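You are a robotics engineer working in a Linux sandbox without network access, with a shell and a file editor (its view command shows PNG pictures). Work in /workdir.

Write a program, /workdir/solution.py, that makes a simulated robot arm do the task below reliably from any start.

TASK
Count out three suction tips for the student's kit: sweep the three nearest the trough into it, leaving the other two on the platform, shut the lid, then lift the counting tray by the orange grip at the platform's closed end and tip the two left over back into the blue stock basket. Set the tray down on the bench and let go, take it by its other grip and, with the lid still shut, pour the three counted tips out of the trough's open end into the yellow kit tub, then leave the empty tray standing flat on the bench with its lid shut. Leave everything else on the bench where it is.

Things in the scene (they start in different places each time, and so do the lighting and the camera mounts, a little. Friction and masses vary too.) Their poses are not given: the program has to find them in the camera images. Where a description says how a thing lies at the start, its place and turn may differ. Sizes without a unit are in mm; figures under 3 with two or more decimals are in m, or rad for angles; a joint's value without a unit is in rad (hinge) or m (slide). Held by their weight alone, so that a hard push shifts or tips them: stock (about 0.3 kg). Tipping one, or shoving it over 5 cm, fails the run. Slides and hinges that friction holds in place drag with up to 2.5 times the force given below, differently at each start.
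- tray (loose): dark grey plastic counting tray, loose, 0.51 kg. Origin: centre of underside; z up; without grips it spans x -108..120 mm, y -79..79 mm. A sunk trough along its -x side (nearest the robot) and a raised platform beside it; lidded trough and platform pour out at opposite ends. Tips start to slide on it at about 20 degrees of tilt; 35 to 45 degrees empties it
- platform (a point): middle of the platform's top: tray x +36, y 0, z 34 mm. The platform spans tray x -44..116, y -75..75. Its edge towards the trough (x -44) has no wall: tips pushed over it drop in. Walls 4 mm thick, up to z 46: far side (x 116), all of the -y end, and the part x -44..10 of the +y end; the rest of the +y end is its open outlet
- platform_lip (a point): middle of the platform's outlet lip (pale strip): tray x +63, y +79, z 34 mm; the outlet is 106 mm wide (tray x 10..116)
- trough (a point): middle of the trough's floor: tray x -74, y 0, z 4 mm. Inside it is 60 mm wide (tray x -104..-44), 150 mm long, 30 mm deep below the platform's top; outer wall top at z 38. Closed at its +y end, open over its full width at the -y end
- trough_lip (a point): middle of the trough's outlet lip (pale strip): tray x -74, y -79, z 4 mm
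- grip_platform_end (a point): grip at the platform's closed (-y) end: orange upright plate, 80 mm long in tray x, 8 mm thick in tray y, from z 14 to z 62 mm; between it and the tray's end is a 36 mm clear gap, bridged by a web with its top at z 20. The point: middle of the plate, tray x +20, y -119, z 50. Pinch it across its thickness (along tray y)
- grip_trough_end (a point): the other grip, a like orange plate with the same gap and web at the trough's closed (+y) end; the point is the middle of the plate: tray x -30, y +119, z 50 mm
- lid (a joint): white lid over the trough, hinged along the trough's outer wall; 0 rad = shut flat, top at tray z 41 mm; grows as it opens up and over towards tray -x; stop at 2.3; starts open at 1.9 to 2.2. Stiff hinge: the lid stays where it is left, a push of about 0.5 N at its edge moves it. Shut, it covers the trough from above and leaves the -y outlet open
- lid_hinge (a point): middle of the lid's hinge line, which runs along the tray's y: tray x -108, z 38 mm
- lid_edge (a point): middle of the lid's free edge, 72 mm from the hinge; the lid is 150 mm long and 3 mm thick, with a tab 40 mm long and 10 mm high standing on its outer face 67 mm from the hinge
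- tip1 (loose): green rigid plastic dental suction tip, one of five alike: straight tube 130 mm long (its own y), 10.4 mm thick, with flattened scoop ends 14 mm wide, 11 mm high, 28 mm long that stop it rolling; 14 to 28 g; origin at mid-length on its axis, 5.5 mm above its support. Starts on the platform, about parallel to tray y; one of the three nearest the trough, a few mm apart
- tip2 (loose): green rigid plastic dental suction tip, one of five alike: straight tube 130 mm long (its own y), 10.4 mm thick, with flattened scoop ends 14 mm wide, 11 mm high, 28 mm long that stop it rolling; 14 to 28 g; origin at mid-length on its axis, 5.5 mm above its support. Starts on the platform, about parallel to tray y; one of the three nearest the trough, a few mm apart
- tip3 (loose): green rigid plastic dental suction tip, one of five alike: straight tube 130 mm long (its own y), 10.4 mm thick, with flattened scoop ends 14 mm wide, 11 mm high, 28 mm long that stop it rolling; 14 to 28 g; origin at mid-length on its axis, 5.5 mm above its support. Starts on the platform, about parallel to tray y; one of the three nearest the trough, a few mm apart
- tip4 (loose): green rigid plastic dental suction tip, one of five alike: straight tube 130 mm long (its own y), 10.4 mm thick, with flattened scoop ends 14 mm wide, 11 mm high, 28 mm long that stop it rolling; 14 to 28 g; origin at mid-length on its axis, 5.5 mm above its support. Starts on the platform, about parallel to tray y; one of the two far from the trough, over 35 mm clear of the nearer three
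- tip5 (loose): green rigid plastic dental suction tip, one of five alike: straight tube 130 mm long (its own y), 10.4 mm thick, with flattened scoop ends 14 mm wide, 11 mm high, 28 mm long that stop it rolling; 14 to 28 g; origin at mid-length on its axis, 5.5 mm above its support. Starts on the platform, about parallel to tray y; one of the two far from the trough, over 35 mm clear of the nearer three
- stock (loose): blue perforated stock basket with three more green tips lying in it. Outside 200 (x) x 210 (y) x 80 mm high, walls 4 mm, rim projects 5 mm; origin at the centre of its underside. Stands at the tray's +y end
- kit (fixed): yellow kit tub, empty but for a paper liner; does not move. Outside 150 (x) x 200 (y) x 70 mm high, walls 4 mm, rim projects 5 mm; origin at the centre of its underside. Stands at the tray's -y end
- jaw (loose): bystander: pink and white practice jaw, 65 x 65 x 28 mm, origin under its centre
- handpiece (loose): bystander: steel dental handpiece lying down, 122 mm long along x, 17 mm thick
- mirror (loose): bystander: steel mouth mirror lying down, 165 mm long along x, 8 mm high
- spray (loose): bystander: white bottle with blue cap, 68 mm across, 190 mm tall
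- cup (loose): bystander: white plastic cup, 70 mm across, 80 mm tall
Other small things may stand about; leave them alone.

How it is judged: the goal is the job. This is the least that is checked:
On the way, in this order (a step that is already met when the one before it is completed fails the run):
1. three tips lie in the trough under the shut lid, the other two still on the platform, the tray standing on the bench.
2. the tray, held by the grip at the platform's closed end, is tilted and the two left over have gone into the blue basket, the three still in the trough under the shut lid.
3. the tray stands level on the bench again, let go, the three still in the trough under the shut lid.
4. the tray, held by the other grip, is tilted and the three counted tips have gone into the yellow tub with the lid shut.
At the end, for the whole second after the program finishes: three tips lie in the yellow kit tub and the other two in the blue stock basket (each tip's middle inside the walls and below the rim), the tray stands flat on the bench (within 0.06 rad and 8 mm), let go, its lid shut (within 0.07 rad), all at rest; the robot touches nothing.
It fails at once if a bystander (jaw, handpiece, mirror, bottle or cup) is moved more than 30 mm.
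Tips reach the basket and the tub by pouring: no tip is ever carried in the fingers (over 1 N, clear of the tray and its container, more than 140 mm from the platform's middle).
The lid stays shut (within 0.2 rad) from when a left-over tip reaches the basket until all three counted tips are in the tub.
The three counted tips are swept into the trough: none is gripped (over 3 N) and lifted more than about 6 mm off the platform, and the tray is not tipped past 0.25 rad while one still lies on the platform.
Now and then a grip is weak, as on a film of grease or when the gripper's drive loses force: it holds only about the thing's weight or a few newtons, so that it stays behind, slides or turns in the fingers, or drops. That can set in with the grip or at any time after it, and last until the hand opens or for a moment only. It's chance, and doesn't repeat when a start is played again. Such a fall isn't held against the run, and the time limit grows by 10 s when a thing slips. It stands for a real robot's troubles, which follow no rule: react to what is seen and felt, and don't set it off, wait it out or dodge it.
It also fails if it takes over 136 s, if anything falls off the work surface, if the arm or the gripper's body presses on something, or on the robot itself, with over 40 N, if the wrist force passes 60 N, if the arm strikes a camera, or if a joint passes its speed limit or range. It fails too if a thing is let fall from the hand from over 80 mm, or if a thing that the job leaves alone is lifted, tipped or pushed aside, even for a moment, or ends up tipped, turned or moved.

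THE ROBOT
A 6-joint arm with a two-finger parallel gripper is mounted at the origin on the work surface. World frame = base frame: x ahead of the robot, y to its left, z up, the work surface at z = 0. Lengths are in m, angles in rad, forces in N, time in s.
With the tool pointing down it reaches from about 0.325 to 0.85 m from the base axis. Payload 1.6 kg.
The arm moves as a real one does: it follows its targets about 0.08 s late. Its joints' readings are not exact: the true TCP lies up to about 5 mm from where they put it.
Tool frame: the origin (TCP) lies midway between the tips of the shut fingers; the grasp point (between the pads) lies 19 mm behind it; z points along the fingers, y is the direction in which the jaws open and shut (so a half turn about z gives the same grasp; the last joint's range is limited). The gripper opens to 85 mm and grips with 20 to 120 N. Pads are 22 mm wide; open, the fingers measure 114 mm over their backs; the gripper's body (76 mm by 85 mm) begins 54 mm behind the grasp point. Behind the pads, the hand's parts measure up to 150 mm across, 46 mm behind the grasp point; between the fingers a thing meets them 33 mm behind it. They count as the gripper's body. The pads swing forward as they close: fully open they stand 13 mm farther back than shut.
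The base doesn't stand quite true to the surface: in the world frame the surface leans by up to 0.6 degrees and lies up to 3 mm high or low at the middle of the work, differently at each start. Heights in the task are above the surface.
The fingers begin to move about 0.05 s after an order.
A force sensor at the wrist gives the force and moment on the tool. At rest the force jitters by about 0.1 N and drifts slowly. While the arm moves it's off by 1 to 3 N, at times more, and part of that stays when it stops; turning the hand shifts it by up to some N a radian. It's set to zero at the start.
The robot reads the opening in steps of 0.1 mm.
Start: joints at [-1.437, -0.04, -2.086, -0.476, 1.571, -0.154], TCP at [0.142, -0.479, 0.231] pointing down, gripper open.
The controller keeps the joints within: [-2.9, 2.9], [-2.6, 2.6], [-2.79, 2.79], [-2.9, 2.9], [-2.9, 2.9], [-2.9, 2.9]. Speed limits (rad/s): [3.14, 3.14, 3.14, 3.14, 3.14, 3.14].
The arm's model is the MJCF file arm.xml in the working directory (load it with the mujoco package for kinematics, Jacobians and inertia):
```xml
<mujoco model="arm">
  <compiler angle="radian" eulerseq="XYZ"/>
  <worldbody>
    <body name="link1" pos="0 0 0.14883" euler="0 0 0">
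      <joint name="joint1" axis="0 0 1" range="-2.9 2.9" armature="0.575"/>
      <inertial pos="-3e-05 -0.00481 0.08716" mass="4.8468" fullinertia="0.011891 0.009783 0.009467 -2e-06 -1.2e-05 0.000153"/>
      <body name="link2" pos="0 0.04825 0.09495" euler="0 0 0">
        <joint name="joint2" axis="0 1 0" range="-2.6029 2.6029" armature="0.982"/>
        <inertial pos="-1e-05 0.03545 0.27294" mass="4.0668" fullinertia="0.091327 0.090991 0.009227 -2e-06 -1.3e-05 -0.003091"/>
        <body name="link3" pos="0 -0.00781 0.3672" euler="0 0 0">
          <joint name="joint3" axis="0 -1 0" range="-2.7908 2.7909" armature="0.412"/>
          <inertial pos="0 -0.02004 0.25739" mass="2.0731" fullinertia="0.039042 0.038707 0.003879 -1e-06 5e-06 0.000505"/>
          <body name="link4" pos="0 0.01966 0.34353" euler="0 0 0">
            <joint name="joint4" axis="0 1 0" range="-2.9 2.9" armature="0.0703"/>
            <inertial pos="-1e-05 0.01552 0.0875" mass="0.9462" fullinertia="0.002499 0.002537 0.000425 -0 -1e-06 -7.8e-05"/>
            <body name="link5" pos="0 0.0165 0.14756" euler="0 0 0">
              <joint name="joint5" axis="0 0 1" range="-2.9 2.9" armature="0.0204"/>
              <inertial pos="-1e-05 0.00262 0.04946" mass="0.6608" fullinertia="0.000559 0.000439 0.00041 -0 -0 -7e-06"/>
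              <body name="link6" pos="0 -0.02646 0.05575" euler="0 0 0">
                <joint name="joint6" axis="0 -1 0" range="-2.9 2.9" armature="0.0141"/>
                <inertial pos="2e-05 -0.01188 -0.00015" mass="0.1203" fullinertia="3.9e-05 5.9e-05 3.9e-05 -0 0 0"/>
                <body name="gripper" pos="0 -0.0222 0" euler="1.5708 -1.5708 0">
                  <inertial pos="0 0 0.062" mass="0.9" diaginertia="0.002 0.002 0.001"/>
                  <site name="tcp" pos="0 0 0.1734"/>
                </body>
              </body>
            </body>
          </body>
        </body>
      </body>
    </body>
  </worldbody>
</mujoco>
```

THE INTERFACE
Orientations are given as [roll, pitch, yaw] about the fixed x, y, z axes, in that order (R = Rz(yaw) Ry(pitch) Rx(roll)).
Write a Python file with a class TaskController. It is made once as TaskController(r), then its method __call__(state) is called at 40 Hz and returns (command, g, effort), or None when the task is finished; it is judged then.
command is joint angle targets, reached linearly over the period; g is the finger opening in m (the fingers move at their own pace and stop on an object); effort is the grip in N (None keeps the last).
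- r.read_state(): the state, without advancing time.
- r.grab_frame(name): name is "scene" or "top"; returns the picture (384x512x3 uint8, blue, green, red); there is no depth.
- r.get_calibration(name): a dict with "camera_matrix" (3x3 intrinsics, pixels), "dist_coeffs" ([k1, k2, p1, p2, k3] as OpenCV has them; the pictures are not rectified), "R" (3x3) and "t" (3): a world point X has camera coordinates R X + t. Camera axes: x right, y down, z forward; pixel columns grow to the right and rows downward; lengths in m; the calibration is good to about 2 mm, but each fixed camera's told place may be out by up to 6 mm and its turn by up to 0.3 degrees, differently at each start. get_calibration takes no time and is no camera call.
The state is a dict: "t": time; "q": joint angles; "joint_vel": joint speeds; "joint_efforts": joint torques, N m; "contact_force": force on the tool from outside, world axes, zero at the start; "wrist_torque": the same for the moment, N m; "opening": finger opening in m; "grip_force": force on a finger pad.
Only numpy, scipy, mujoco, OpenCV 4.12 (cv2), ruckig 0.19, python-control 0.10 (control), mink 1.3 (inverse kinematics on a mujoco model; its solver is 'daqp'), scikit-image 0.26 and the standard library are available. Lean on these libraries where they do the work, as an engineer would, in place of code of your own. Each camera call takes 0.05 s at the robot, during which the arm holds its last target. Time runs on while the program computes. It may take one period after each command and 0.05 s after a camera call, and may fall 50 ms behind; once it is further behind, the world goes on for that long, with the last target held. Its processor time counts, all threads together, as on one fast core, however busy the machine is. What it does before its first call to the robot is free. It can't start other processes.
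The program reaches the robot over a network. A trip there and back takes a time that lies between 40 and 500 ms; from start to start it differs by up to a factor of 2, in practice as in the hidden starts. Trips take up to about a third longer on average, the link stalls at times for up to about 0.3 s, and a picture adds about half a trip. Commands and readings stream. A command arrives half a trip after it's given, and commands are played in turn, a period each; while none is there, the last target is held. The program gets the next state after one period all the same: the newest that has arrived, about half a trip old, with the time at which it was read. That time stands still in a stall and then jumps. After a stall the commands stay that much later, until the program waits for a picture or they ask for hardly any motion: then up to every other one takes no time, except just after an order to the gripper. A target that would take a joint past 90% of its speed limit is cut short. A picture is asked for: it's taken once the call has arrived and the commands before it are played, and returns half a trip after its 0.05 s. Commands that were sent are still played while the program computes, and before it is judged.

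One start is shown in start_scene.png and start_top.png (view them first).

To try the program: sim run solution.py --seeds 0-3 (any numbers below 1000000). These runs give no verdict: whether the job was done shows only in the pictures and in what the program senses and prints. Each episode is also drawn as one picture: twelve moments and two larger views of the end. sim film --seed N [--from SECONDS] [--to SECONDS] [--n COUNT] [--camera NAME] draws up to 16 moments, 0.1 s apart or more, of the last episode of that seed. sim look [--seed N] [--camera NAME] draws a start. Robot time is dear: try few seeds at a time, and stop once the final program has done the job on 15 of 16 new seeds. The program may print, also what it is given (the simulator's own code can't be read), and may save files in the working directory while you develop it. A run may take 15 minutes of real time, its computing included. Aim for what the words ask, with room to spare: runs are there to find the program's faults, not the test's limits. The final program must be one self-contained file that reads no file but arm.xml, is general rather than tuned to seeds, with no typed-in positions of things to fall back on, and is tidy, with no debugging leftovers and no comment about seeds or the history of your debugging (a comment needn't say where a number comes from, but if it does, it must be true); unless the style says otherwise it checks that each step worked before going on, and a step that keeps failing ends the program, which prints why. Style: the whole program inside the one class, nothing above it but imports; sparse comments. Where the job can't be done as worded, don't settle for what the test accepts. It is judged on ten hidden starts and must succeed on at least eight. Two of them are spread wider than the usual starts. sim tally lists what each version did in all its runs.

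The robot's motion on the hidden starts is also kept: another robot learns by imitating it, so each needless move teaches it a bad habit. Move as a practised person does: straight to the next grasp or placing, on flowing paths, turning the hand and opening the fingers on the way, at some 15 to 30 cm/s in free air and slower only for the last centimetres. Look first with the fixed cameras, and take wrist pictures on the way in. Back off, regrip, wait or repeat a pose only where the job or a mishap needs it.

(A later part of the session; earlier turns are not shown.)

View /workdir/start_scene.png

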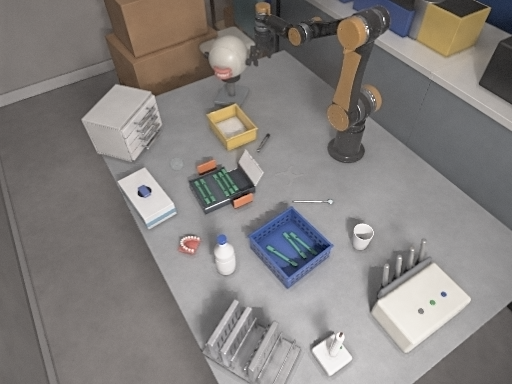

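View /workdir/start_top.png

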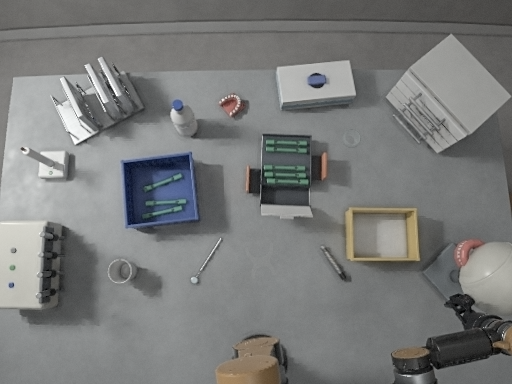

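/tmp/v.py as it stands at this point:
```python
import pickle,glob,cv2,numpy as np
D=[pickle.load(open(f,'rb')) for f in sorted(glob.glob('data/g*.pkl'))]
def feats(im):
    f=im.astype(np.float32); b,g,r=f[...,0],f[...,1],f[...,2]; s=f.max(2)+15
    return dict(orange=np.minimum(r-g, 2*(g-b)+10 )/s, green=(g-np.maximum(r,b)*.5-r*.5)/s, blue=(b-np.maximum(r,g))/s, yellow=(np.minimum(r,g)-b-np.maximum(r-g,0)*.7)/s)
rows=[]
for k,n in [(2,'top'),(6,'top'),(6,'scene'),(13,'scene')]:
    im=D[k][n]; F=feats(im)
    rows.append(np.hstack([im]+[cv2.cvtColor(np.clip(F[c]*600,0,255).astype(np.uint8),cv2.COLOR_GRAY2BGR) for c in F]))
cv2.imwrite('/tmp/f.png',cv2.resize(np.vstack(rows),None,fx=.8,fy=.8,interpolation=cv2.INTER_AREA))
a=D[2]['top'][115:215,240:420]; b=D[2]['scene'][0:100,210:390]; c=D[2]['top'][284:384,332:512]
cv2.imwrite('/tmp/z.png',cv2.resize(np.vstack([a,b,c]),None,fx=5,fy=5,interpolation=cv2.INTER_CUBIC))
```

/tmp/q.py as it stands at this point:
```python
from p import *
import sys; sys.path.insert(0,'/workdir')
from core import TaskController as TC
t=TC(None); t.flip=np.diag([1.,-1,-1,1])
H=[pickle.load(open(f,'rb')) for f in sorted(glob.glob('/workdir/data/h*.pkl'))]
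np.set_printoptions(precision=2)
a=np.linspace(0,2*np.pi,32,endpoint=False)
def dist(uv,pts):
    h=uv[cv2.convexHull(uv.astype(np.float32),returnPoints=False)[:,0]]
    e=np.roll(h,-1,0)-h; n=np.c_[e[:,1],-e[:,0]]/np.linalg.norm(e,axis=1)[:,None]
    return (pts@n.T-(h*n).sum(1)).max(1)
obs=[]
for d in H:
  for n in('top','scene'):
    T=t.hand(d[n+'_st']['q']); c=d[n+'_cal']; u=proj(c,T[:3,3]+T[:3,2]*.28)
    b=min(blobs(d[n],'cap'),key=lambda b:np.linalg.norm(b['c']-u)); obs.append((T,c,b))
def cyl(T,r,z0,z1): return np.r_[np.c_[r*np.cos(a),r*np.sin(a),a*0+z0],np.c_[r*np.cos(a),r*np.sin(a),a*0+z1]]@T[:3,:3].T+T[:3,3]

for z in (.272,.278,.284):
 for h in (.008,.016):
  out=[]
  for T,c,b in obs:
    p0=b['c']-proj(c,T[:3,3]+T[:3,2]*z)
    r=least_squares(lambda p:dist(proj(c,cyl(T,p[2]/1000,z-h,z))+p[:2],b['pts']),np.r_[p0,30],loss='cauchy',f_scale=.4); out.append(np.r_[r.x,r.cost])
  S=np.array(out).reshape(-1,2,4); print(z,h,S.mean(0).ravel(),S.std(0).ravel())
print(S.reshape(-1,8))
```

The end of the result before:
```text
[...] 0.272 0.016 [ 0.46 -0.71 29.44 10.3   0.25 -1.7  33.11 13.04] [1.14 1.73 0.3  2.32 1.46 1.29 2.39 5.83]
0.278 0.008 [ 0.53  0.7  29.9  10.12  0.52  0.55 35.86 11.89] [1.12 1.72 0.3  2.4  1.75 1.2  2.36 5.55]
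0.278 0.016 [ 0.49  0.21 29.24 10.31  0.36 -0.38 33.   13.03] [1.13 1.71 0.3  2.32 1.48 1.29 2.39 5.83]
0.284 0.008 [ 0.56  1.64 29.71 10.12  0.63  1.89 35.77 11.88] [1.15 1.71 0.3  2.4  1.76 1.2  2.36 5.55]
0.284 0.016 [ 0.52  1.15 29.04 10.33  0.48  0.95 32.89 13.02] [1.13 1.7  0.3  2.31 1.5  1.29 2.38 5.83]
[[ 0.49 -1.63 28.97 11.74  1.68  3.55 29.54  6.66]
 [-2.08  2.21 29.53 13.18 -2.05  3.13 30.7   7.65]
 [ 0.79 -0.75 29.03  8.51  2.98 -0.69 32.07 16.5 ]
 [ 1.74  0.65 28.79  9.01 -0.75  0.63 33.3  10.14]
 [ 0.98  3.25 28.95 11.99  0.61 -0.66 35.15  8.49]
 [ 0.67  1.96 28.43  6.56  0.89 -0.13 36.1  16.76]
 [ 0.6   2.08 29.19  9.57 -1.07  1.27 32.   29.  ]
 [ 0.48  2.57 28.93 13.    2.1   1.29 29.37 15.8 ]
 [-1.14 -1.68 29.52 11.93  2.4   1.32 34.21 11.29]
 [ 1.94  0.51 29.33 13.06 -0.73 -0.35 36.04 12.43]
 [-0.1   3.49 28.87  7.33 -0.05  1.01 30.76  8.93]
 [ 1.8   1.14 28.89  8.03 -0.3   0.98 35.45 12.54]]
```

```bash
cd /workdir; cat > solution.py <<'E'
import itertools

import cv2
import mujoco
import numpy as np
from scipy.optimize import least_squares
from scipy.spatial.transform import Rotation
from skimage.measure import find_contours


class TaskController:
    """Poses are [x, y, z, roll, pitch, yaw]; the hand's pose is level when it points down."""

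    class Failed(Exception):
        pass

    DT = 0.025
    FAST, CARRY, NEAR, TOUCH = 0.28, 0.22, 0.08, 0.006
    TURN_ARM = 0.25  # metres of path that a radian of turn counts for
    UPRIGHT = np.diag([1.0, -1.0, -1.0, 1.0])
    # hue, its half width (degrees), least saturation
    COLOURS = {"orange": (17.5, 8.5, 0.17), "blue": (225, 25, 0.22), "yellow": (42, 10, 0.2),
               "wrist": (29, 9, 0.2), "green": (140, 40, 0.2)}
    # Boxes in mm; the grips are keyed by the sign of their tray y.
    PLATES = {-1: ((-20, 60), (-123, -115), (14, 62)), 1: ((-70, 10), (115, 123), (14, 62))}
    BASKET = ((-100, 100), (-105, 105), (0,)), ((-105, 105), (-110, 110), (76, 80))
    TUB = ((-75, 75), (-100, 100), (0,)), ((-80, 80), (-105, 105), (66, 70))
    WRIST_CAP = 0.030, 0.267, 0.275  # radius, and heights above the TCP
    PAD_HALF = 0.011
    PUSH_GAP, GRASP_GAP = 0.036, 0.024

    def __init__(self, r):
        self.r = r
        self.model = mujoco.MjModel.from_xml_path("arm.xml")
        self.data = mujoco.MjData(self.model)
        self.cameras = {name: {k: np.array(v, float) for k, v in r.get_calibration(name).items()}
                        for name in ("top", "scene")}
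        self.state = r.read_state()
        self.q = np.array(self.state["q"])
        self.gap, self.effort = self.state["opening"], 60.0
        self.steps = self.job()

    def __call__(self, state):
        self.state = state
        try:
            next(self.steps)
        except StopIteration:
            return None
        except self.Failed as reason:
            print("Stopped:", reason)
            return None
        return self.q.copy(), self.gap, self.effort

    # ---- geometry

    @staticmethod
    def frame(pose):
        T = np.eye(4)
        T[:3, :3] = Rotation.from_euler("xyz", pose[3:]).as_matrix()
        T[:3, 3] = pose[:3]
        return T

    @staticmethod
    def pose(T):
        return np.r_[T[:3, 3], Rotation.from_matrix(T[:3, :3]).as_euler("xyz")]

    def offset(self, pose, x=0.0, y=0.0, z=0.0):
        return np.r_[self.place(pose, np.array([x, y, z])), pose[3:]]

    def place(self, pose, points):
        T = self.frame(pose)
        return points @ T[:3, :3].T + T[:3, 3]

    def local(self, pose, points):
        T = self.frame(pose)
        return (points - T[:3, 3]) @ T[:3, :3]

    @staticmethod
    def corners(*boxes):
        return np.array([c for box in boxes for c in itertools.product(*box)]) / 1000

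    def hand(self, q):
        self.data.qpos[:] = q
        mujoco.mj_kinematics(self.model, self.data)
        T = np.eye(4)
        T[:3, :3] = self.data.site_xmat[0].reshape(3, 3)
        T[:3, 3] = self.data.site_xpos[0]
        return T @ self.UPRIGHT

    def solve(self, T, q):
        J = np.zeros((6, 6))
        for _ in range(20):
            H = self.hand(q)
            error = np.r_[T[:3, 3] - H[:3, 3], cv2.Rodrigues(T[:3, :3] @ H[:3, :3].T)[0][:, 0]]
            if np.abs(error).max() < 2e-5 and (np.abs(q) < self.model.jnt_range[:, 1] - 0.03).all():
                return q
            mujoco.mj_comPos(self.model, self.data)
            mujoco.mj_jacSite(self.model, self.data, J[:3], J[3:], 0)
            q = q + J.T @ np.linalg.solve(J @ J.T + 1e-5 * np.eye(6), error)
        raise self.Failed("a pose is out of reach")

    # ---- motion

    def timed_path(self, points, speeds, blend, accel):
        """One pose per period along a polyline with rounded corners."""
        scale = np.r_[1, 1, 1, [self.TURN_ARM] * 3]
        P = np.array(points) * scale
        legs = np.diff(P, axis=0)
        lengths = np.linalg.norm(legs, axis=1) + 1e-9
        speeds = np.broadcast_to(speeds, len(legs))
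        share = np.full(len(legs), 0.5)
        cut = np.r_[0, np.minimum(blend, np.minimum((share * lengths)[:-1], (share * lengths)[1:])), 0]
        path, cap = [], []
        for i, (leg, length) in enumerate(zip(legs, lengths)):
            a, b = P[i] + leg * cut[i] / length, P[i + 1] - leg * cut[i + 1] / length
            n = int(np.linalg.norm(b - a) / 0.002) + 4
            path.append(np.linspace(a, b, n))
            cap.append(np.full(n, speeds[i]))
            if i + 1 < len(legs):
                c = P[i + 1] + legs[i + 1] * cut[i + 1] / lengths[i + 1]
                u = np.linspace(0, 1, 25)[1:-1, None]
                path.append((1 - u) ** 2 * b + 2 * u * (1 - u) * P[i + 1] + u ** 2 * c)
                cap.append(speeds[i] ** (1 - u[:, 0]) * speeds[i + 1] ** u[:, 0])
        path, v = np.vstack(path), np.concatenate(cap)
        keep = np.r_[True, np.linalg.norm(np.diff(path, axis=0), axis=1) > 1e-6]
        path, v = path[keep], v[keep]
        if len(path) < 3:
            return P[-1:] / scale
        step = np.diff(path, axis=0)
        ds = np.linalg.norm(step, axis=1)
        bend = np.linalg.norm(np.diff(step / ds[:, None], axis=0), axis=1) * 2 / (ds[1:] + ds[:-1])
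        v = np.minimum(v, np.r_[0, np.sqrt(accel / (bend + 1e-6)), 0])
        reach = 2 * accel * np.r_[0, np.cumsum(ds)]
        v2 = np.minimum.accumulate(v ** 2 - reach) + reach
        v = np.sqrt(np.maximum(np.minimum.accumulate((v2 + reach)[::-1])[::-1] - reach, 0))
        t = np.r_[0, np.cumsum(2 * ds / (v[1:] + v[:-1]))]
        ticks = np.arange(-3, t[-1] / self.DT + 5) * self.DT
        return np.array([np.convolve(np.interp(ticks, t, c), np.ones(5) / 5, "valid")
                         for c in path.T]).T / scale

    def move(self, points, speeds, blend=0.05, accel=0.8, mount=np.eye(4), until=None):
        """Lead the frame in which the hand sits at `mount` through `points`; True if cut short."""
        start = self.pose(self.hand(self.q) @ np.linalg.inv(mount))
        for pose in self.timed_path([start, *points], speeds, blend, accel):
            if until and until():
                return True
            self.q = self.solve(self.frame(pose) @ mount, self.q)
            yield
        return False

    def wait(self, seconds):
        for _ in range(round(seconds / self.DT)):
            yield

    # ---- vision

    def look(self, name):
        """A white-balanced HSV picture."""
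        image = self.r.grab_frame(name).astype(np.float32)
        self.state = self.r.read_state()
        sample = image[::8, ::8].reshape(-1, 3) + 1
        image /= np.median(sample / sample.mean(1, keepdims=True), axis=0)
        return cv2.cvtColor(image, cv2.COLOR_BGR2HSV)

    def project(self, name, points):
        c = self.cameras[name]
        return cv2.projectPoints(np.reshape(points, (-1, 3)), cv2.Rodrigues(c["R"])[0], c["t"],
                                 c["camera_matrix"], c["dist_coeffs"])[0][:, 0]

    def unproject(self, name, pixels, z):
        c = self.cameras[name]
        rays = cv2.undistortPoints(np.reshape(pixels, (-1, 1, 2)).astype(float),
                                   c["camera_matrix"], c["dist_coeffs"])[:, 0]
        rays = np.c_[rays, np.ones(len(rays))] @ c["R"]
        eye = -c["R"].T @ c["t"]
        return eye + rays * ((z - eye[2]) / rays[:, 2:])

    def mask(self, hsv, colour):
        hue, width, least = self.COLOURS[colour]
        return (np.abs(hsv[..., 0] - hue) < width) & (hsv[..., 1] * hsv[..., 2] > least * (hsv[..., 2] + 15))

    def blobs(self, hsv, colour):
        """(area, centre, sub-pixel outline) of each patch of a colour."""
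        hue, width, _ = self.COLOURS[colour]
        count, labels, stats, centres = cv2.connectedComponentsWithStats(self.mask(hsv, colour).astype(np.uint8))
        found = []
        for i in range(1, count):
            x, y, w, h, area = stats[i]
            if area < 15:
                continue
            x0, y0 = max(x - 4, 0), max(y - 4, 0)
            window = np.s_[y0:y + h + 4, x0:x + w + 4]
            own, patch = labels[window] == i, hsv[window]
            near = cv2.dilate(own.astype(np.uint8), np.ones((5, 5))) > 0
            chroma = patch[..., 1] * patch[..., 2] * (near & (np.abs(patch[..., 0] - hue) < width + 8))
            level = 0.5 * np.percentile(chroma[own], 70 if area < 800 else 30)
            outline = max(find_contours(np.pad(chroma, 1), level), key=len)[:, ::-1] + [x0 - 1, y0 - 1]
            found.append((area, centres[i], outline))
        return found

    def misfit(self, name, solid, outline):
        """Signed pixel distances of an outline from the silhouette of a convex solid."""
        uv = self.project(name, solid)
        hull = uv[cv2.convexHull(uv.astype(np.float32), returnPoints=False)[:, 0]]
        edges = np.roll(hull, -1, axis=0) - hull
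        normals = edges[:, ::-1] * [1, -1] / np.linalg.norm(edges, axis=1, keepdims=True)
        return (outline @ normals.T - (hull * normals).sum(1)).max(1)

    def fit(self, parts, guess, free=(0, 1, 5)):
        """Pose that matches (camera, solid, outline) parts, and the share of outline it explains."""
        free, pose = list(free), np.array(guess, float)

        def residuals(p):
            pose[free] = p[:-1]
            return np.concatenate([self.misfit(name, self.place(pose, solid), outline)
                                   for name, solid, outline in parts]) - np.clip(p[-1], -1, 1.5)

        p = np.r_[pose[free], 0.3]
        scale = np.r_[np.array([0.003] * 3 + [0.03] * 3)[free], 1]
        for softness in (2.0, 0.4):
            p = least_squares(residuals, p, loss="cauchy", f_scale=softness, x_scale=scale,
                              ftol=1e-3, max_nfev=15).x
        share = np.mean(np.abs(residuals(p)) < 1.0)
        return pose, share

    def find_tray(self, name, hsv, bench):
        spots = [(self.unproject(name, centre, bench + 0.04)[0], outline)
                 for area, centre, outline in self.blobs(hsv, "orange") if area < 450]
        ends = [self.corners(self.PLATES[side]) for side in (-1, 1)]
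        span = ends[1].mean(0) - ends[0].mean(0)
        best = None, 0.0
        for (a, first), (b, second) in itertools.permutations(spots, 2):
            yaw = np.arctan2(*(b - a)[1::-1]) - np.arctan2(span[1], span[0])
            if abs(np.linalg.norm(b - a) - np.linalg.norm(span)) < 0.025 and abs(yaw) < 1.3:
                found = self.fit([(name, ends[0], first), (name, ends[1], second)],
                                 [*(a + b)[:2] / 2, bench, 0, 0, yaw])
                best = max(best, found, key=lambda f: f[1])
        return best[0] if best[1] > 0.6 else None

    def find_box(self, hsv, colour, boxes):
        for area, centre, outline in sorted(self.blobs(hsv, colour), key=lambda b: -b[0]):
            x, y, _ = self.unproject("top", centre, 0.04)[0]
            if 500 < area < 9000 and 0.25 < np.hypot(x, y) < 0.9:
                pose, share = self.fit([("top", self.corners(*boxes), outline[::3])], [x, y, 0, 0, 0, 0])
                if share > 0.5:
                    return pose
        return None

    def green_map(self, name, hsv, pose, xs, ys, z):
        """Which points of a grid on a plane of the given frame look green."""
        grid = np.stack(np.meshgrid(xs, ys, [z], indexing="ij"), -1)
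        uv = self.project(name, self.place(pose, grid)).astype(np.float32).reshape(len(xs), len(ys), 2)
        return cv2.remap(self.mask(hsv, "green").astype(np.float32), uv, None, cv2.INTER_LINEAR)

    def find_tips(self, hsv):
        """Tray x of the lane between the two groups and of the far group; tray y of the near one."""
        xs, ys = np.arange(-0.044, 0.116, 0.001), np.arange(-0.075, 0.0751, 0.002)
        green = self.green_map("top", hsv, self.tray, xs, ys, 0.041)
        taken = xs[green.mean(1) > 0.3]
        if len(taken) < 40 or np.diff(taken).max() < 0.025:
            return None
        i = np.diff(taken).argmax()
        lane = taken[i:i + 2].mean()
        return lane, taken[i + 1:].mean(), np.average(ys, weights=green[xs < lane].sum(0))

    def survey(self):
        for _ in range(3):
            hsv = self.look("top")
            self.tray = self.find_tray("top", hsv, 0.0)
            self.basket = self.find_box(hsv, "blue", self.BASKET)
            self.tub = self.find_box(hsv, "yellow", self.TUB)
            tips = None if self.tray is None else self.find_tips(hsv)
            if all(thing is not None for thing in (tips, self.basket, self.tub)):
                self.lane, self.spare_x, self.tips_y = tips
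                return
        raise self.Failed("the tray, its tips, the basket or the tub could not be found")

    def register(self):
        """Shift the top camera, and all it has seen, so that it puts the wrist where the arm does."""
        radius, *heights = self.WRIST_CAP
        cap = np.array([[radius * np.cos(a), radius * np.sin(a), z]
                        for a in np.linspace(0, 2 * np.pi, 24, endpoint=False) for z in heights])
        for _ in range(3):
            found = self.blobs(self.look("top"), "wrist")
            hand = self.pose(self.hand(self.state["q"]))
            expected = self.project("top", self.place(hand, cap)).mean(0)
            for area, centre, outline in found:
                if area > 200 and np.linalg.norm(centre - expected) < 15:
                    seen, share = self.fit([("top", cap, outline)], hand, free=(0, 1))
                    if share > 0.5:
                        shift = hand - seen
                        self.cameras["top"]["t"] -= self.cameras["top"]["R"] @ shift[:3]
                        for thing in (self.tray, self.basket, self.tub):
                            thing += shift
                        return
        raise self.Failed("the wrist could not be seen from above")

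    def job(self):
        self.survey()
        yield
E
cat > /tmp/t.py <<'E'
import sys,pickle,glob,time,numpy as np,os
os.chdir('/workdir'); sys.path.insert(0,'/workdir')
from solution import TaskController as TC
np.set_printoptions(precision=1,suppress=True,linewidth=200)
class R:
    def __init__(s,d): s.d=d
    def get_calibration(s,n): return s.d[n+'_cal']
    def read_state(s): return s.d.get('st') or s.d['top_st']
    def grab_frame(s,n): return s.d[n]
S=np.array([1000,1000,57.3]); I=[0,1,5]
if __name__=='__main__':
  for f in sorted(glob.glob('data/g*.pkl')):
    t=TC(R(pickle.load(open(f,'rb')))); sh=[]; o=t.fit
    def fit(*a,**k): r=o(*a,**k); sh.append(round(r[1],2)); return r
    t.fit=fit
    t0=time.process_time(); t.survey(); t1=time.process_time()
    s=t.find_tray('scene',t.look('scene'),0)
    print(t.tray[I]*S,t.basket[I]*S,t.tub[I]*S,np.array([t.lane,t.spare_x,t.tips_y])*1000,None if s is None else (s-t.tray)[I]*S,np.array(sh)*100,'%.2f'%(t1-t0))
  for f in sorted(glob.glob('data/h*.pkl')):
    t=TC(R(pickle.load(open(f,'rb')))); t.tray=np.zeros(6);t.basket=np.zeros(6);t.tub=np.zeros(6); t.register(); print(t.tray*1000)
E
python /tmp/t.py
```

```text
[608.7  39.7  17.7] [597.4 388.5  -9.8] [ 576.3 -301.7    3.8] [27.  83.9 -3.5] [ 4.1 -7.3  1.9] [ 91.  90. 100. 100.] 0.16
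[623.8  76.1 -22. ] [444.4 483.4   5.3] [ 559.5 -255.9  -10.6] [38.  79.   0.3] [-18.4  -6.9   0.7] [ 78.  91.  95.  55.  53.  61.  34. 100.] 1.07
[ 591.4 -118.3  -19.3] [621.2 293.7 -11.2] [ 490.8 -376.4    4.9] [34.5 76.5  2.5] [-9.1 10.5  1.2] [ 89. 100. 100.  98.] 0.87
Traceback (most recent call last):
  File "/tmp/t.py", line 16, in <module>
    t0=time.process_time(); t.survey(); t1=time.process_time()
                            ~~~~~~~~^^
  File "/workdir/solution.py", line 276, in survey
    raise self.Failed("the tray, its tips, the basket or the tub could not be found")
solution.TaskController.Failed: the tray, its tips, the basket or the tub could not be found
```

```bash
cd /workdir; cat > /tmp/u.py <<'E'
from t import *
import cv2
ims=[]
for f in sorted(glob.glob('data/g*.pkl')):
    d=pickle.load(open(f,'rb')); t=TC(R(d)); sh=[]; o=t.fit
    z=cv2.resize(d['top'],None,fx=4,fy=4,interpolation=cv2.INTER_CUBIC)
    def fit(parts,*a,**k):
        r=o(parts,*a,**k); sh.append(round(r[1],2))
        for n,solid,out in parts:
            cv2.polylines(z,[cv2.convexHull(((t.project(n,t.place(r[0],solid))+.5)*4).astype(np.int32))],True,(0,0,255)); cv2.polylines(z,[((out+.5)*4).astype(np.int32)],True,(0,255,0))
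        return r
    t.fit=fit; h=t.look('top'); t0=time.process_time()
    t.tray=t.find_tray('top',h,0);t1=time.process_time(); t.find_box(h,'blue',t.BASKET); t.find_box(h,'yellow',t.TUB);t2=time.process_time()
    print(np.array(sh)*100,t.find_tips(h) if t.tray is not None else None,t1-t0,t2-t1)
    ims.append(z[440:1040,240:1900])
cv2.imwrite('/tmp/m.png',np.vstack([ims[i] for i in (0,3,11)]))
E
python /tmp/u.py
```

View /tmp/m.png

```text
[ 91.  90. 100.] (np.float64(0.027000000000000066), np.float64(0.08388461538461549), np.float64(-0.0034976501469380214)) 0.05773756000000008 0.06652451199999998
[78. 91. 95.] (np.float64(0.038000000000000075), np.float64(0.07900000000000011), np.float64(0.0002875368581694503)) 0.0558434090000004 0.07419961100000005
[ 89. 100. 100.] (np.float64(0.03450000000000007), np.float64(0.07650000000000011), np.float64(0.002522687521845334)) 0.0412928189999997 0.06110766599999984
[92. 75. 99.] None 0.07430828300000059 0.10832889899999998
[92. 76. 84.] (np.float64(0.03200000000000007), np.float64(0.07335714285714297), np.float64(-0.0019649181262254866)) 0.040253759999998806 0.06479253300000032
[91. 99. 99.] (np.float64(0.037000000000000074), np.float64(0.07950000000000011), np.float64(0.00425737044580229)) 0.04355570000000064 0.0639965759999992
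[83. 76. 99.] None 0.043938282999999245 0.06807449200000093
[ 46.  84.  80. 100.] (np.float64(0.03450000000000007), np.float64(0.07750000000000011), np.float64(-0.0005515989204277471)) 0.09549989699999983 0.06661549300000047
[ 91. 100.  99.] (np.float64(0.03450000000000007), np.float64(0.0777000000000001), np.float64(0.003990702501941894)) 0.03511364599999922 0.04612081099999976
[89. 99. 67.] None 0.07160407800000002 0.08279404600000007
[90. 84. 67.] (np.float64(0.04350000000000008), np.float64(0.08518181818181829), np.float64(0.002053757427472982)) 0.06777836699999895 0.12074759300000082
[80. 98. 85.] None 0.03325683300000293 0.08445857499999931
[76. 99. 91.] (np.float64(0.036500000000000074), np.float64(0.09210000000000013), np.float64(-0.0012151792692986245)) 0.04415048600000304 0.07243076500000001
[75. 77. 89.] None 0.07392831300000324 0.12887525999999738
[73. 76. 95.] (np.float64(0.038000000000000075), np.float64(0.08686206896551735), np.float64(0.003574547689456541)) 0.06694080199999775 0.08136804900000172
[73. 88. 91.] None 0.10730925500000055 0.06512206199999682
```

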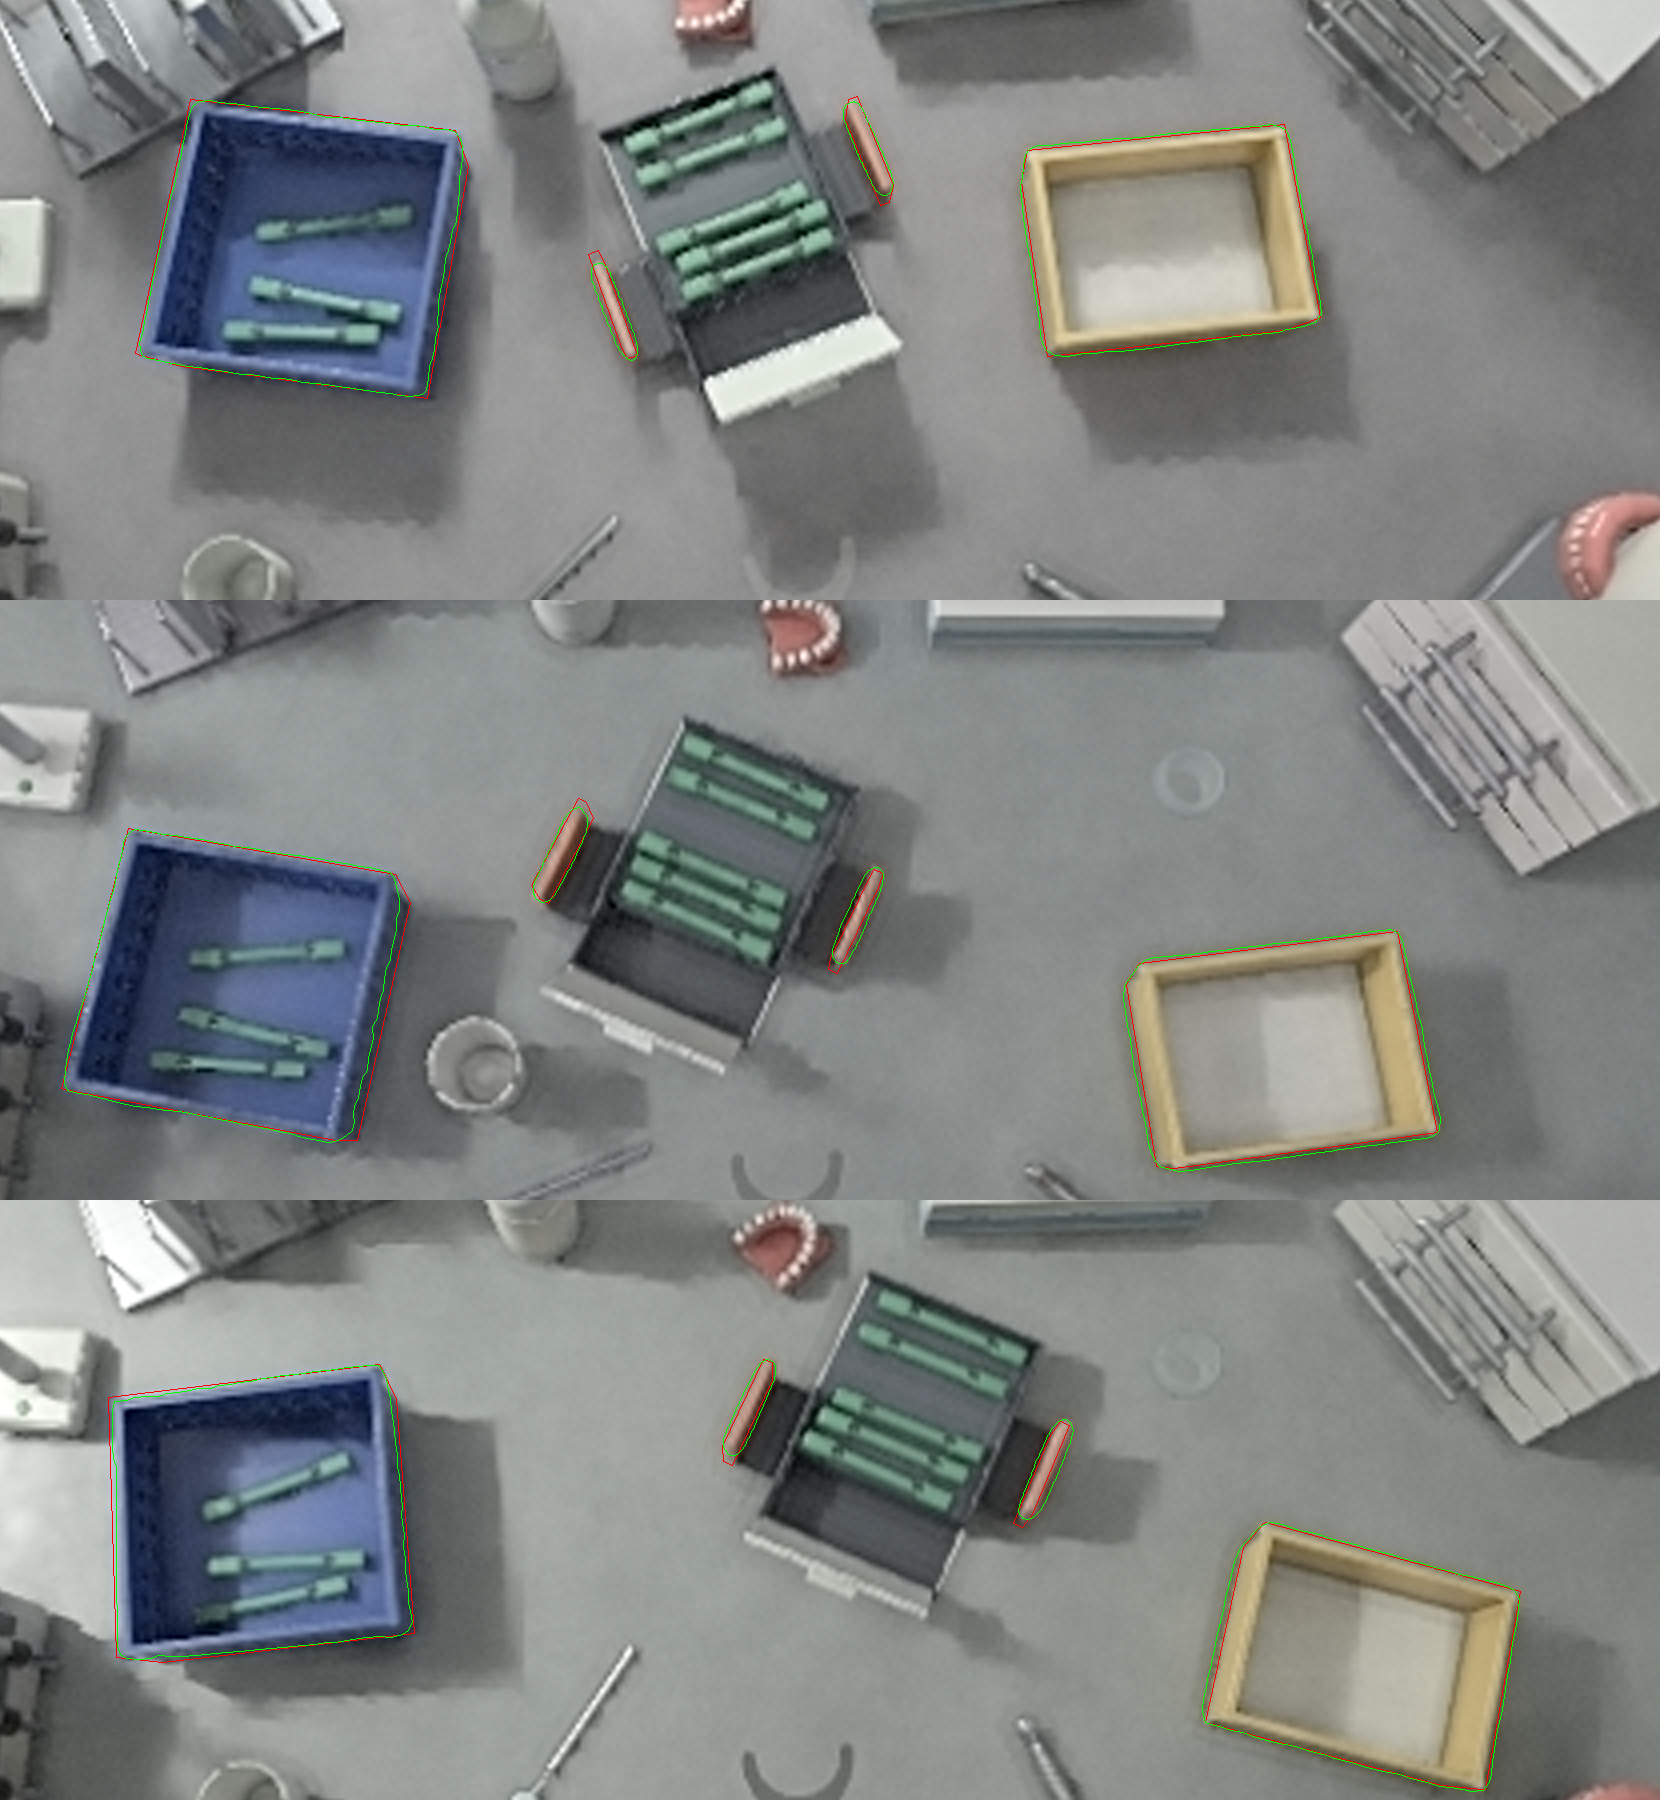

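```bash
cd /workdir; python - <<'E'
s=open('solution.py').read()
s=s.replace('''        """Signed pixel distances of an outline from the silhouette of a convex solid."""''','''        """Pixel distances of an outline from a convex solid's silhouette, and of their middles."""''')
s=s.replace('''        return (outline @ normals.T - (hull * normals).sum(1)).max(1)
''','''        a, b = outline @ self.COMPASS, hull @ self.COMPASS
        return ((outline @ normals.T - (hull * normals).sum(1)).max(1),
                (a.max(0) + a.min(0) - b.max(0) - b.min(0)) / 2)
''')
s=s.replace('''    # hue, its''','''    COMPASS = np.array([f(np.arange(36) * np.pi / 36) for f in (np.cos, np.sin)])
    # hue, its''')
a=s.index("        def residuals(p):"); b=s.index("    def find_tray")
s=s[:a]+'''        def errors(p):
            pose[free] = p[:-1]
            edge, middle = zip(*(self.misfit(name, self.place(pose, solid), outline)
                                 for name, solid, outline in parts))
            return np.concatenate(edge) - np.clip(p[-1], -1, 1.5), np.concatenate(middle)

        p = np.r_[pose[free], 0.3]
        scale = np.r_[np.array([0.003] * 3 + [0.03] * 3)[free], 1]
        for softness in (2.0, 0.5):
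            p = least_squares(lambda p: np.concatenate(errors(p)), p, loss="cauchy", f_scale=softness,
                              x_scale=scale, ftol=1e-3, max_nfev=10).x
        share = np.mean(np.abs(np.concatenate(errors(p))) < 1.0)
        return pose, share

'''+s[b:]
s=s.replace('''        return cv2.projectPoints(np.reshape(points, (-1, 3)), cv2.Rodrigues(c["R"])[0], c["t"],
                                 c["camera_matrix"], c["dist_coeffs"])[0][:, 0]''','''        return cv2.projectPoints(np.reshape(points, (-1, 3)), cv2.Rodrigues(c["R"])[0], c["t"],
                                 c["camera_matrix"], c["dist_coeffs"])[0][:, 0]''')
a=s.index("    def green_map"); b=s.index("    def survey")
s=s[:a]+'''    def sample(self, name, image, pose, xs, ys, z):
        """An image's values on a grid in a plane of the given frame."""
        grid = np.stack(np.meshgrid(xs, ys, [z], indexing="ij"), -1)
        uv = self.project(name, self.place(pose, grid)).astype(np.float32).reshape(len(xs), len(ys), 2)
        return cv2.remap(image.astype(np.float32), uv, None, cv2.INTER_LINEAR)

    def find_tips(self, hsv):
        """Tray x of the lane between the two groups and of the far group; tray y of the near one."""
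        xs, ys = np.arange(-0.044, 0.116, 0.001), np.arange(-0.075, 0.0751, 0.003)
        green = self.sample("top", self.mask(hsv, "green") * hsv[..., 1] * hsv[..., 2], self.tray, xs, ys, 0.041)
        taken = xs[green.mean(1) > 0.5 * green.mean(1).max()]
        if len(taken) < 40 or np.diff(taken).max() < 0.025:
            return None
        i = np.diff(taken).argmax()
        lane = taken[i:i + 2].mean()
        print(np.diff(taken).max())
        return lane, taken[i + 1:].mean(), np.average(ys, weights=green[xs < lane].sum(0))

'''+s[b:]
s=s.replace("        self.r = r\n","        cv2.setNumThreads(1)\n        self.r = r\n")
open('solution.py','w').write(s)
E
python /tmp/t.py; sed -i '/print(np.diff/d' solution.py
```

```text
Traceback (most recent call last):
  File "/tmp/t.py", line 16, in <module>
    t0=time.process_time(); t.survey(); t1=time.process_time()
                            ~~~~~~~~^^
  File "/workdir/solution.py", line 282, in survey
    raise self.Failed("the tray, its tips, the basket or the tub could not be found")
solution.TaskController.Failed: the tray, its tips, the basket or the tub could not be found
```

```bash
cd /workdir; python /tmp/u.py; cat > /tmp/w.py <<'E'
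from t import *
d=pickle.load(open(sorted(glob.glob('data/g*.pkl'))[0],'rb')); t=TC(R(d)); hsv=t.look('top'); t.tray=t.find_tray('top',hsv,0); print(t.tray*1000)
xs, ys = np.arange(-0.044, 0.116, 0.002), np.arange(-0.075, 0.0751, 0.003)
for im in (t.mask(hsv, "green")*100, hsv[..., 1] * hsv[..., 2],hsv[...,0],hsv[...,2]): print(t.sample("top",im , t.tray, xs, ys, 0.041).mean(1).round())
E
python /tmp/w.py
```

```text
[ 82.  94. 100.] None 0.08260497000000022 0.08999541000000022
[81. 88. 96.] (np.float64(0.037000000000000074), np.float64(0.0780000000000001), np.float64(-0.0003526008655122712)) 0.0900238670000002 0.09845983499999988
[ 93. 100. 100.] (np.float64(0.03350000000000007), np.float64(0.07795652173913055), np.float64(0.003595014365219481)) 0.05597544599999971 0.09639606100000009
[84. 82. 99.] None 0.06456401300000003 0.09318159099999956
[94. 81. 90.] (np.float64(0.03300000000000007), np.float64(0.07566666666666678), np.float64(-0.000865856106472935)) 0.06610317999999982 0.10786354499999984
[ 92.  99. 100.] (np.float64(0.03100000000000007), np.float64(0.07350000000000009), np.float64(0.007018868357205137)) 0.05241237799999965 0.09057213700000055
[87. 82. 94.] None 0.058890563000000284 0.07424065999999918
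[ 43.  84.  84. 100.] (np.float64(0.03450000000000007), np.float64(0.07692307692307702), np.float64(-0.0006396446500992059)) 0.09852337799999944 0.0644082319999999
[ 92. 100.  94.] (np.float64(0.03300000000000007), np.float64(0.07635714285714294), np.float64(0.0023303916002710067)) 0.04292559199999957 0.059427045999999706
[ 92.  97. 100.] None 0.06411217999999863 0.11934727200000061
[92. 86. 89.] None 0.03989152000000118 0.06921808399999918
[89. 99. 96.] None 0.05963927499999855 0.09444941900000003
[ 85.  99. 100.] None 0.07248856900000078 0.06950710099999924
[ 83.  96. 100.] None 0.047894971999999925 0.06655387900000065
[87. 83. 96.] (np.float64(0.03400000000000007), np.float64(0.07950000000000011), np.float64(0.002241459285661512)) 0.1589609920000008 0.11147398700000011
[ 82.  88. 100.] None 0.08304474200000023 0.08346136199999776
[607.2  38.9   0.    0.    0.  336.8]
[61. 43. 18.  7.  3.  2. 17. 51. 77. 82. 83. 83. 79. 55. 27. 18. 12. 20. 51. 75. 82. 83. 80. 63. 32.  9.  1.  0.  0.  0.  0.  0.  0.  0.  0.  0.  0.  0.  0.  0.  0.  0.  0.  0.  0.  0.  0.  4. 21.
 52. 74. 71. 46. 17.  3.  0.  0.  0.  3.  7.  8.  7. 10. 17. 32. 55. 67. 55. 27.  8.  2.  1.  8. 32. 53. 61. 62. 42. 13.  1.]
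[21. 25. 27. 28. 28. 27. 25. 24. 22. 22. 23. 25. 27. 29. 30. 30. 29. 28. 27. 25. 25. 26. 27. 28. 29. 29. 28. 25. 22. 19. 16. 14. 12. 12. 12. 12. 12. 11. 11. 11. 11. 11. 11. 10. 10. 10. 10. 12. 14.
 17. 21. 24. 27. 28. 29. 27. 25. 22. 19. 16. 14. 12. 12. 13. 15. 18. 21. 24. 26. 28. 28. 27. 24. 21. 17. 14. 11.  9.  7.  5.]
[156. 154. 153. 153. 153. 153. 154. 155. 155. 155. 155. 154. 153. 153. 152. 152. 152. 152. 152. 151. 151. 152. 153. 153. 153. 154. 156. 158. 162. 166. 173. 181. 189. 197. 201. 204. 205. 206. 206.
 206. 206. 206. 205. 203. 200. 194. 187. 178. 170. 163. 159. 156. 155. 154. 154. 155. 156. 158. 161. 165. 170. 173. 172. 169. 165. 161. 157. 155. 153. 152. 152. 152. 153. 154. 154. 156. 160. 165.
 174. 183.]
[ 91. 117. 140. 157. 165. 162. 137. 101.  72.  65.  70.  85. 108. 132. 153. 167. 168. 151. 112.  75.  62.  74.  98. 124. 146. 165. 174. 169. 150. 129. 122. 124. 128. 131. 131. 132. 133. 134. 135.
 136. 136. 134. 130. 124. 117. 109.  99.  90.  82.  78.  85. 106. 130. 153. 169. 173. 165. 145. 124. 110. 104. 100.  94.  86.  80.  80.  91. 111. 135. 157. 171. 170. 151. 113.  72.  47.  36.  40.
  68. 110.]
```

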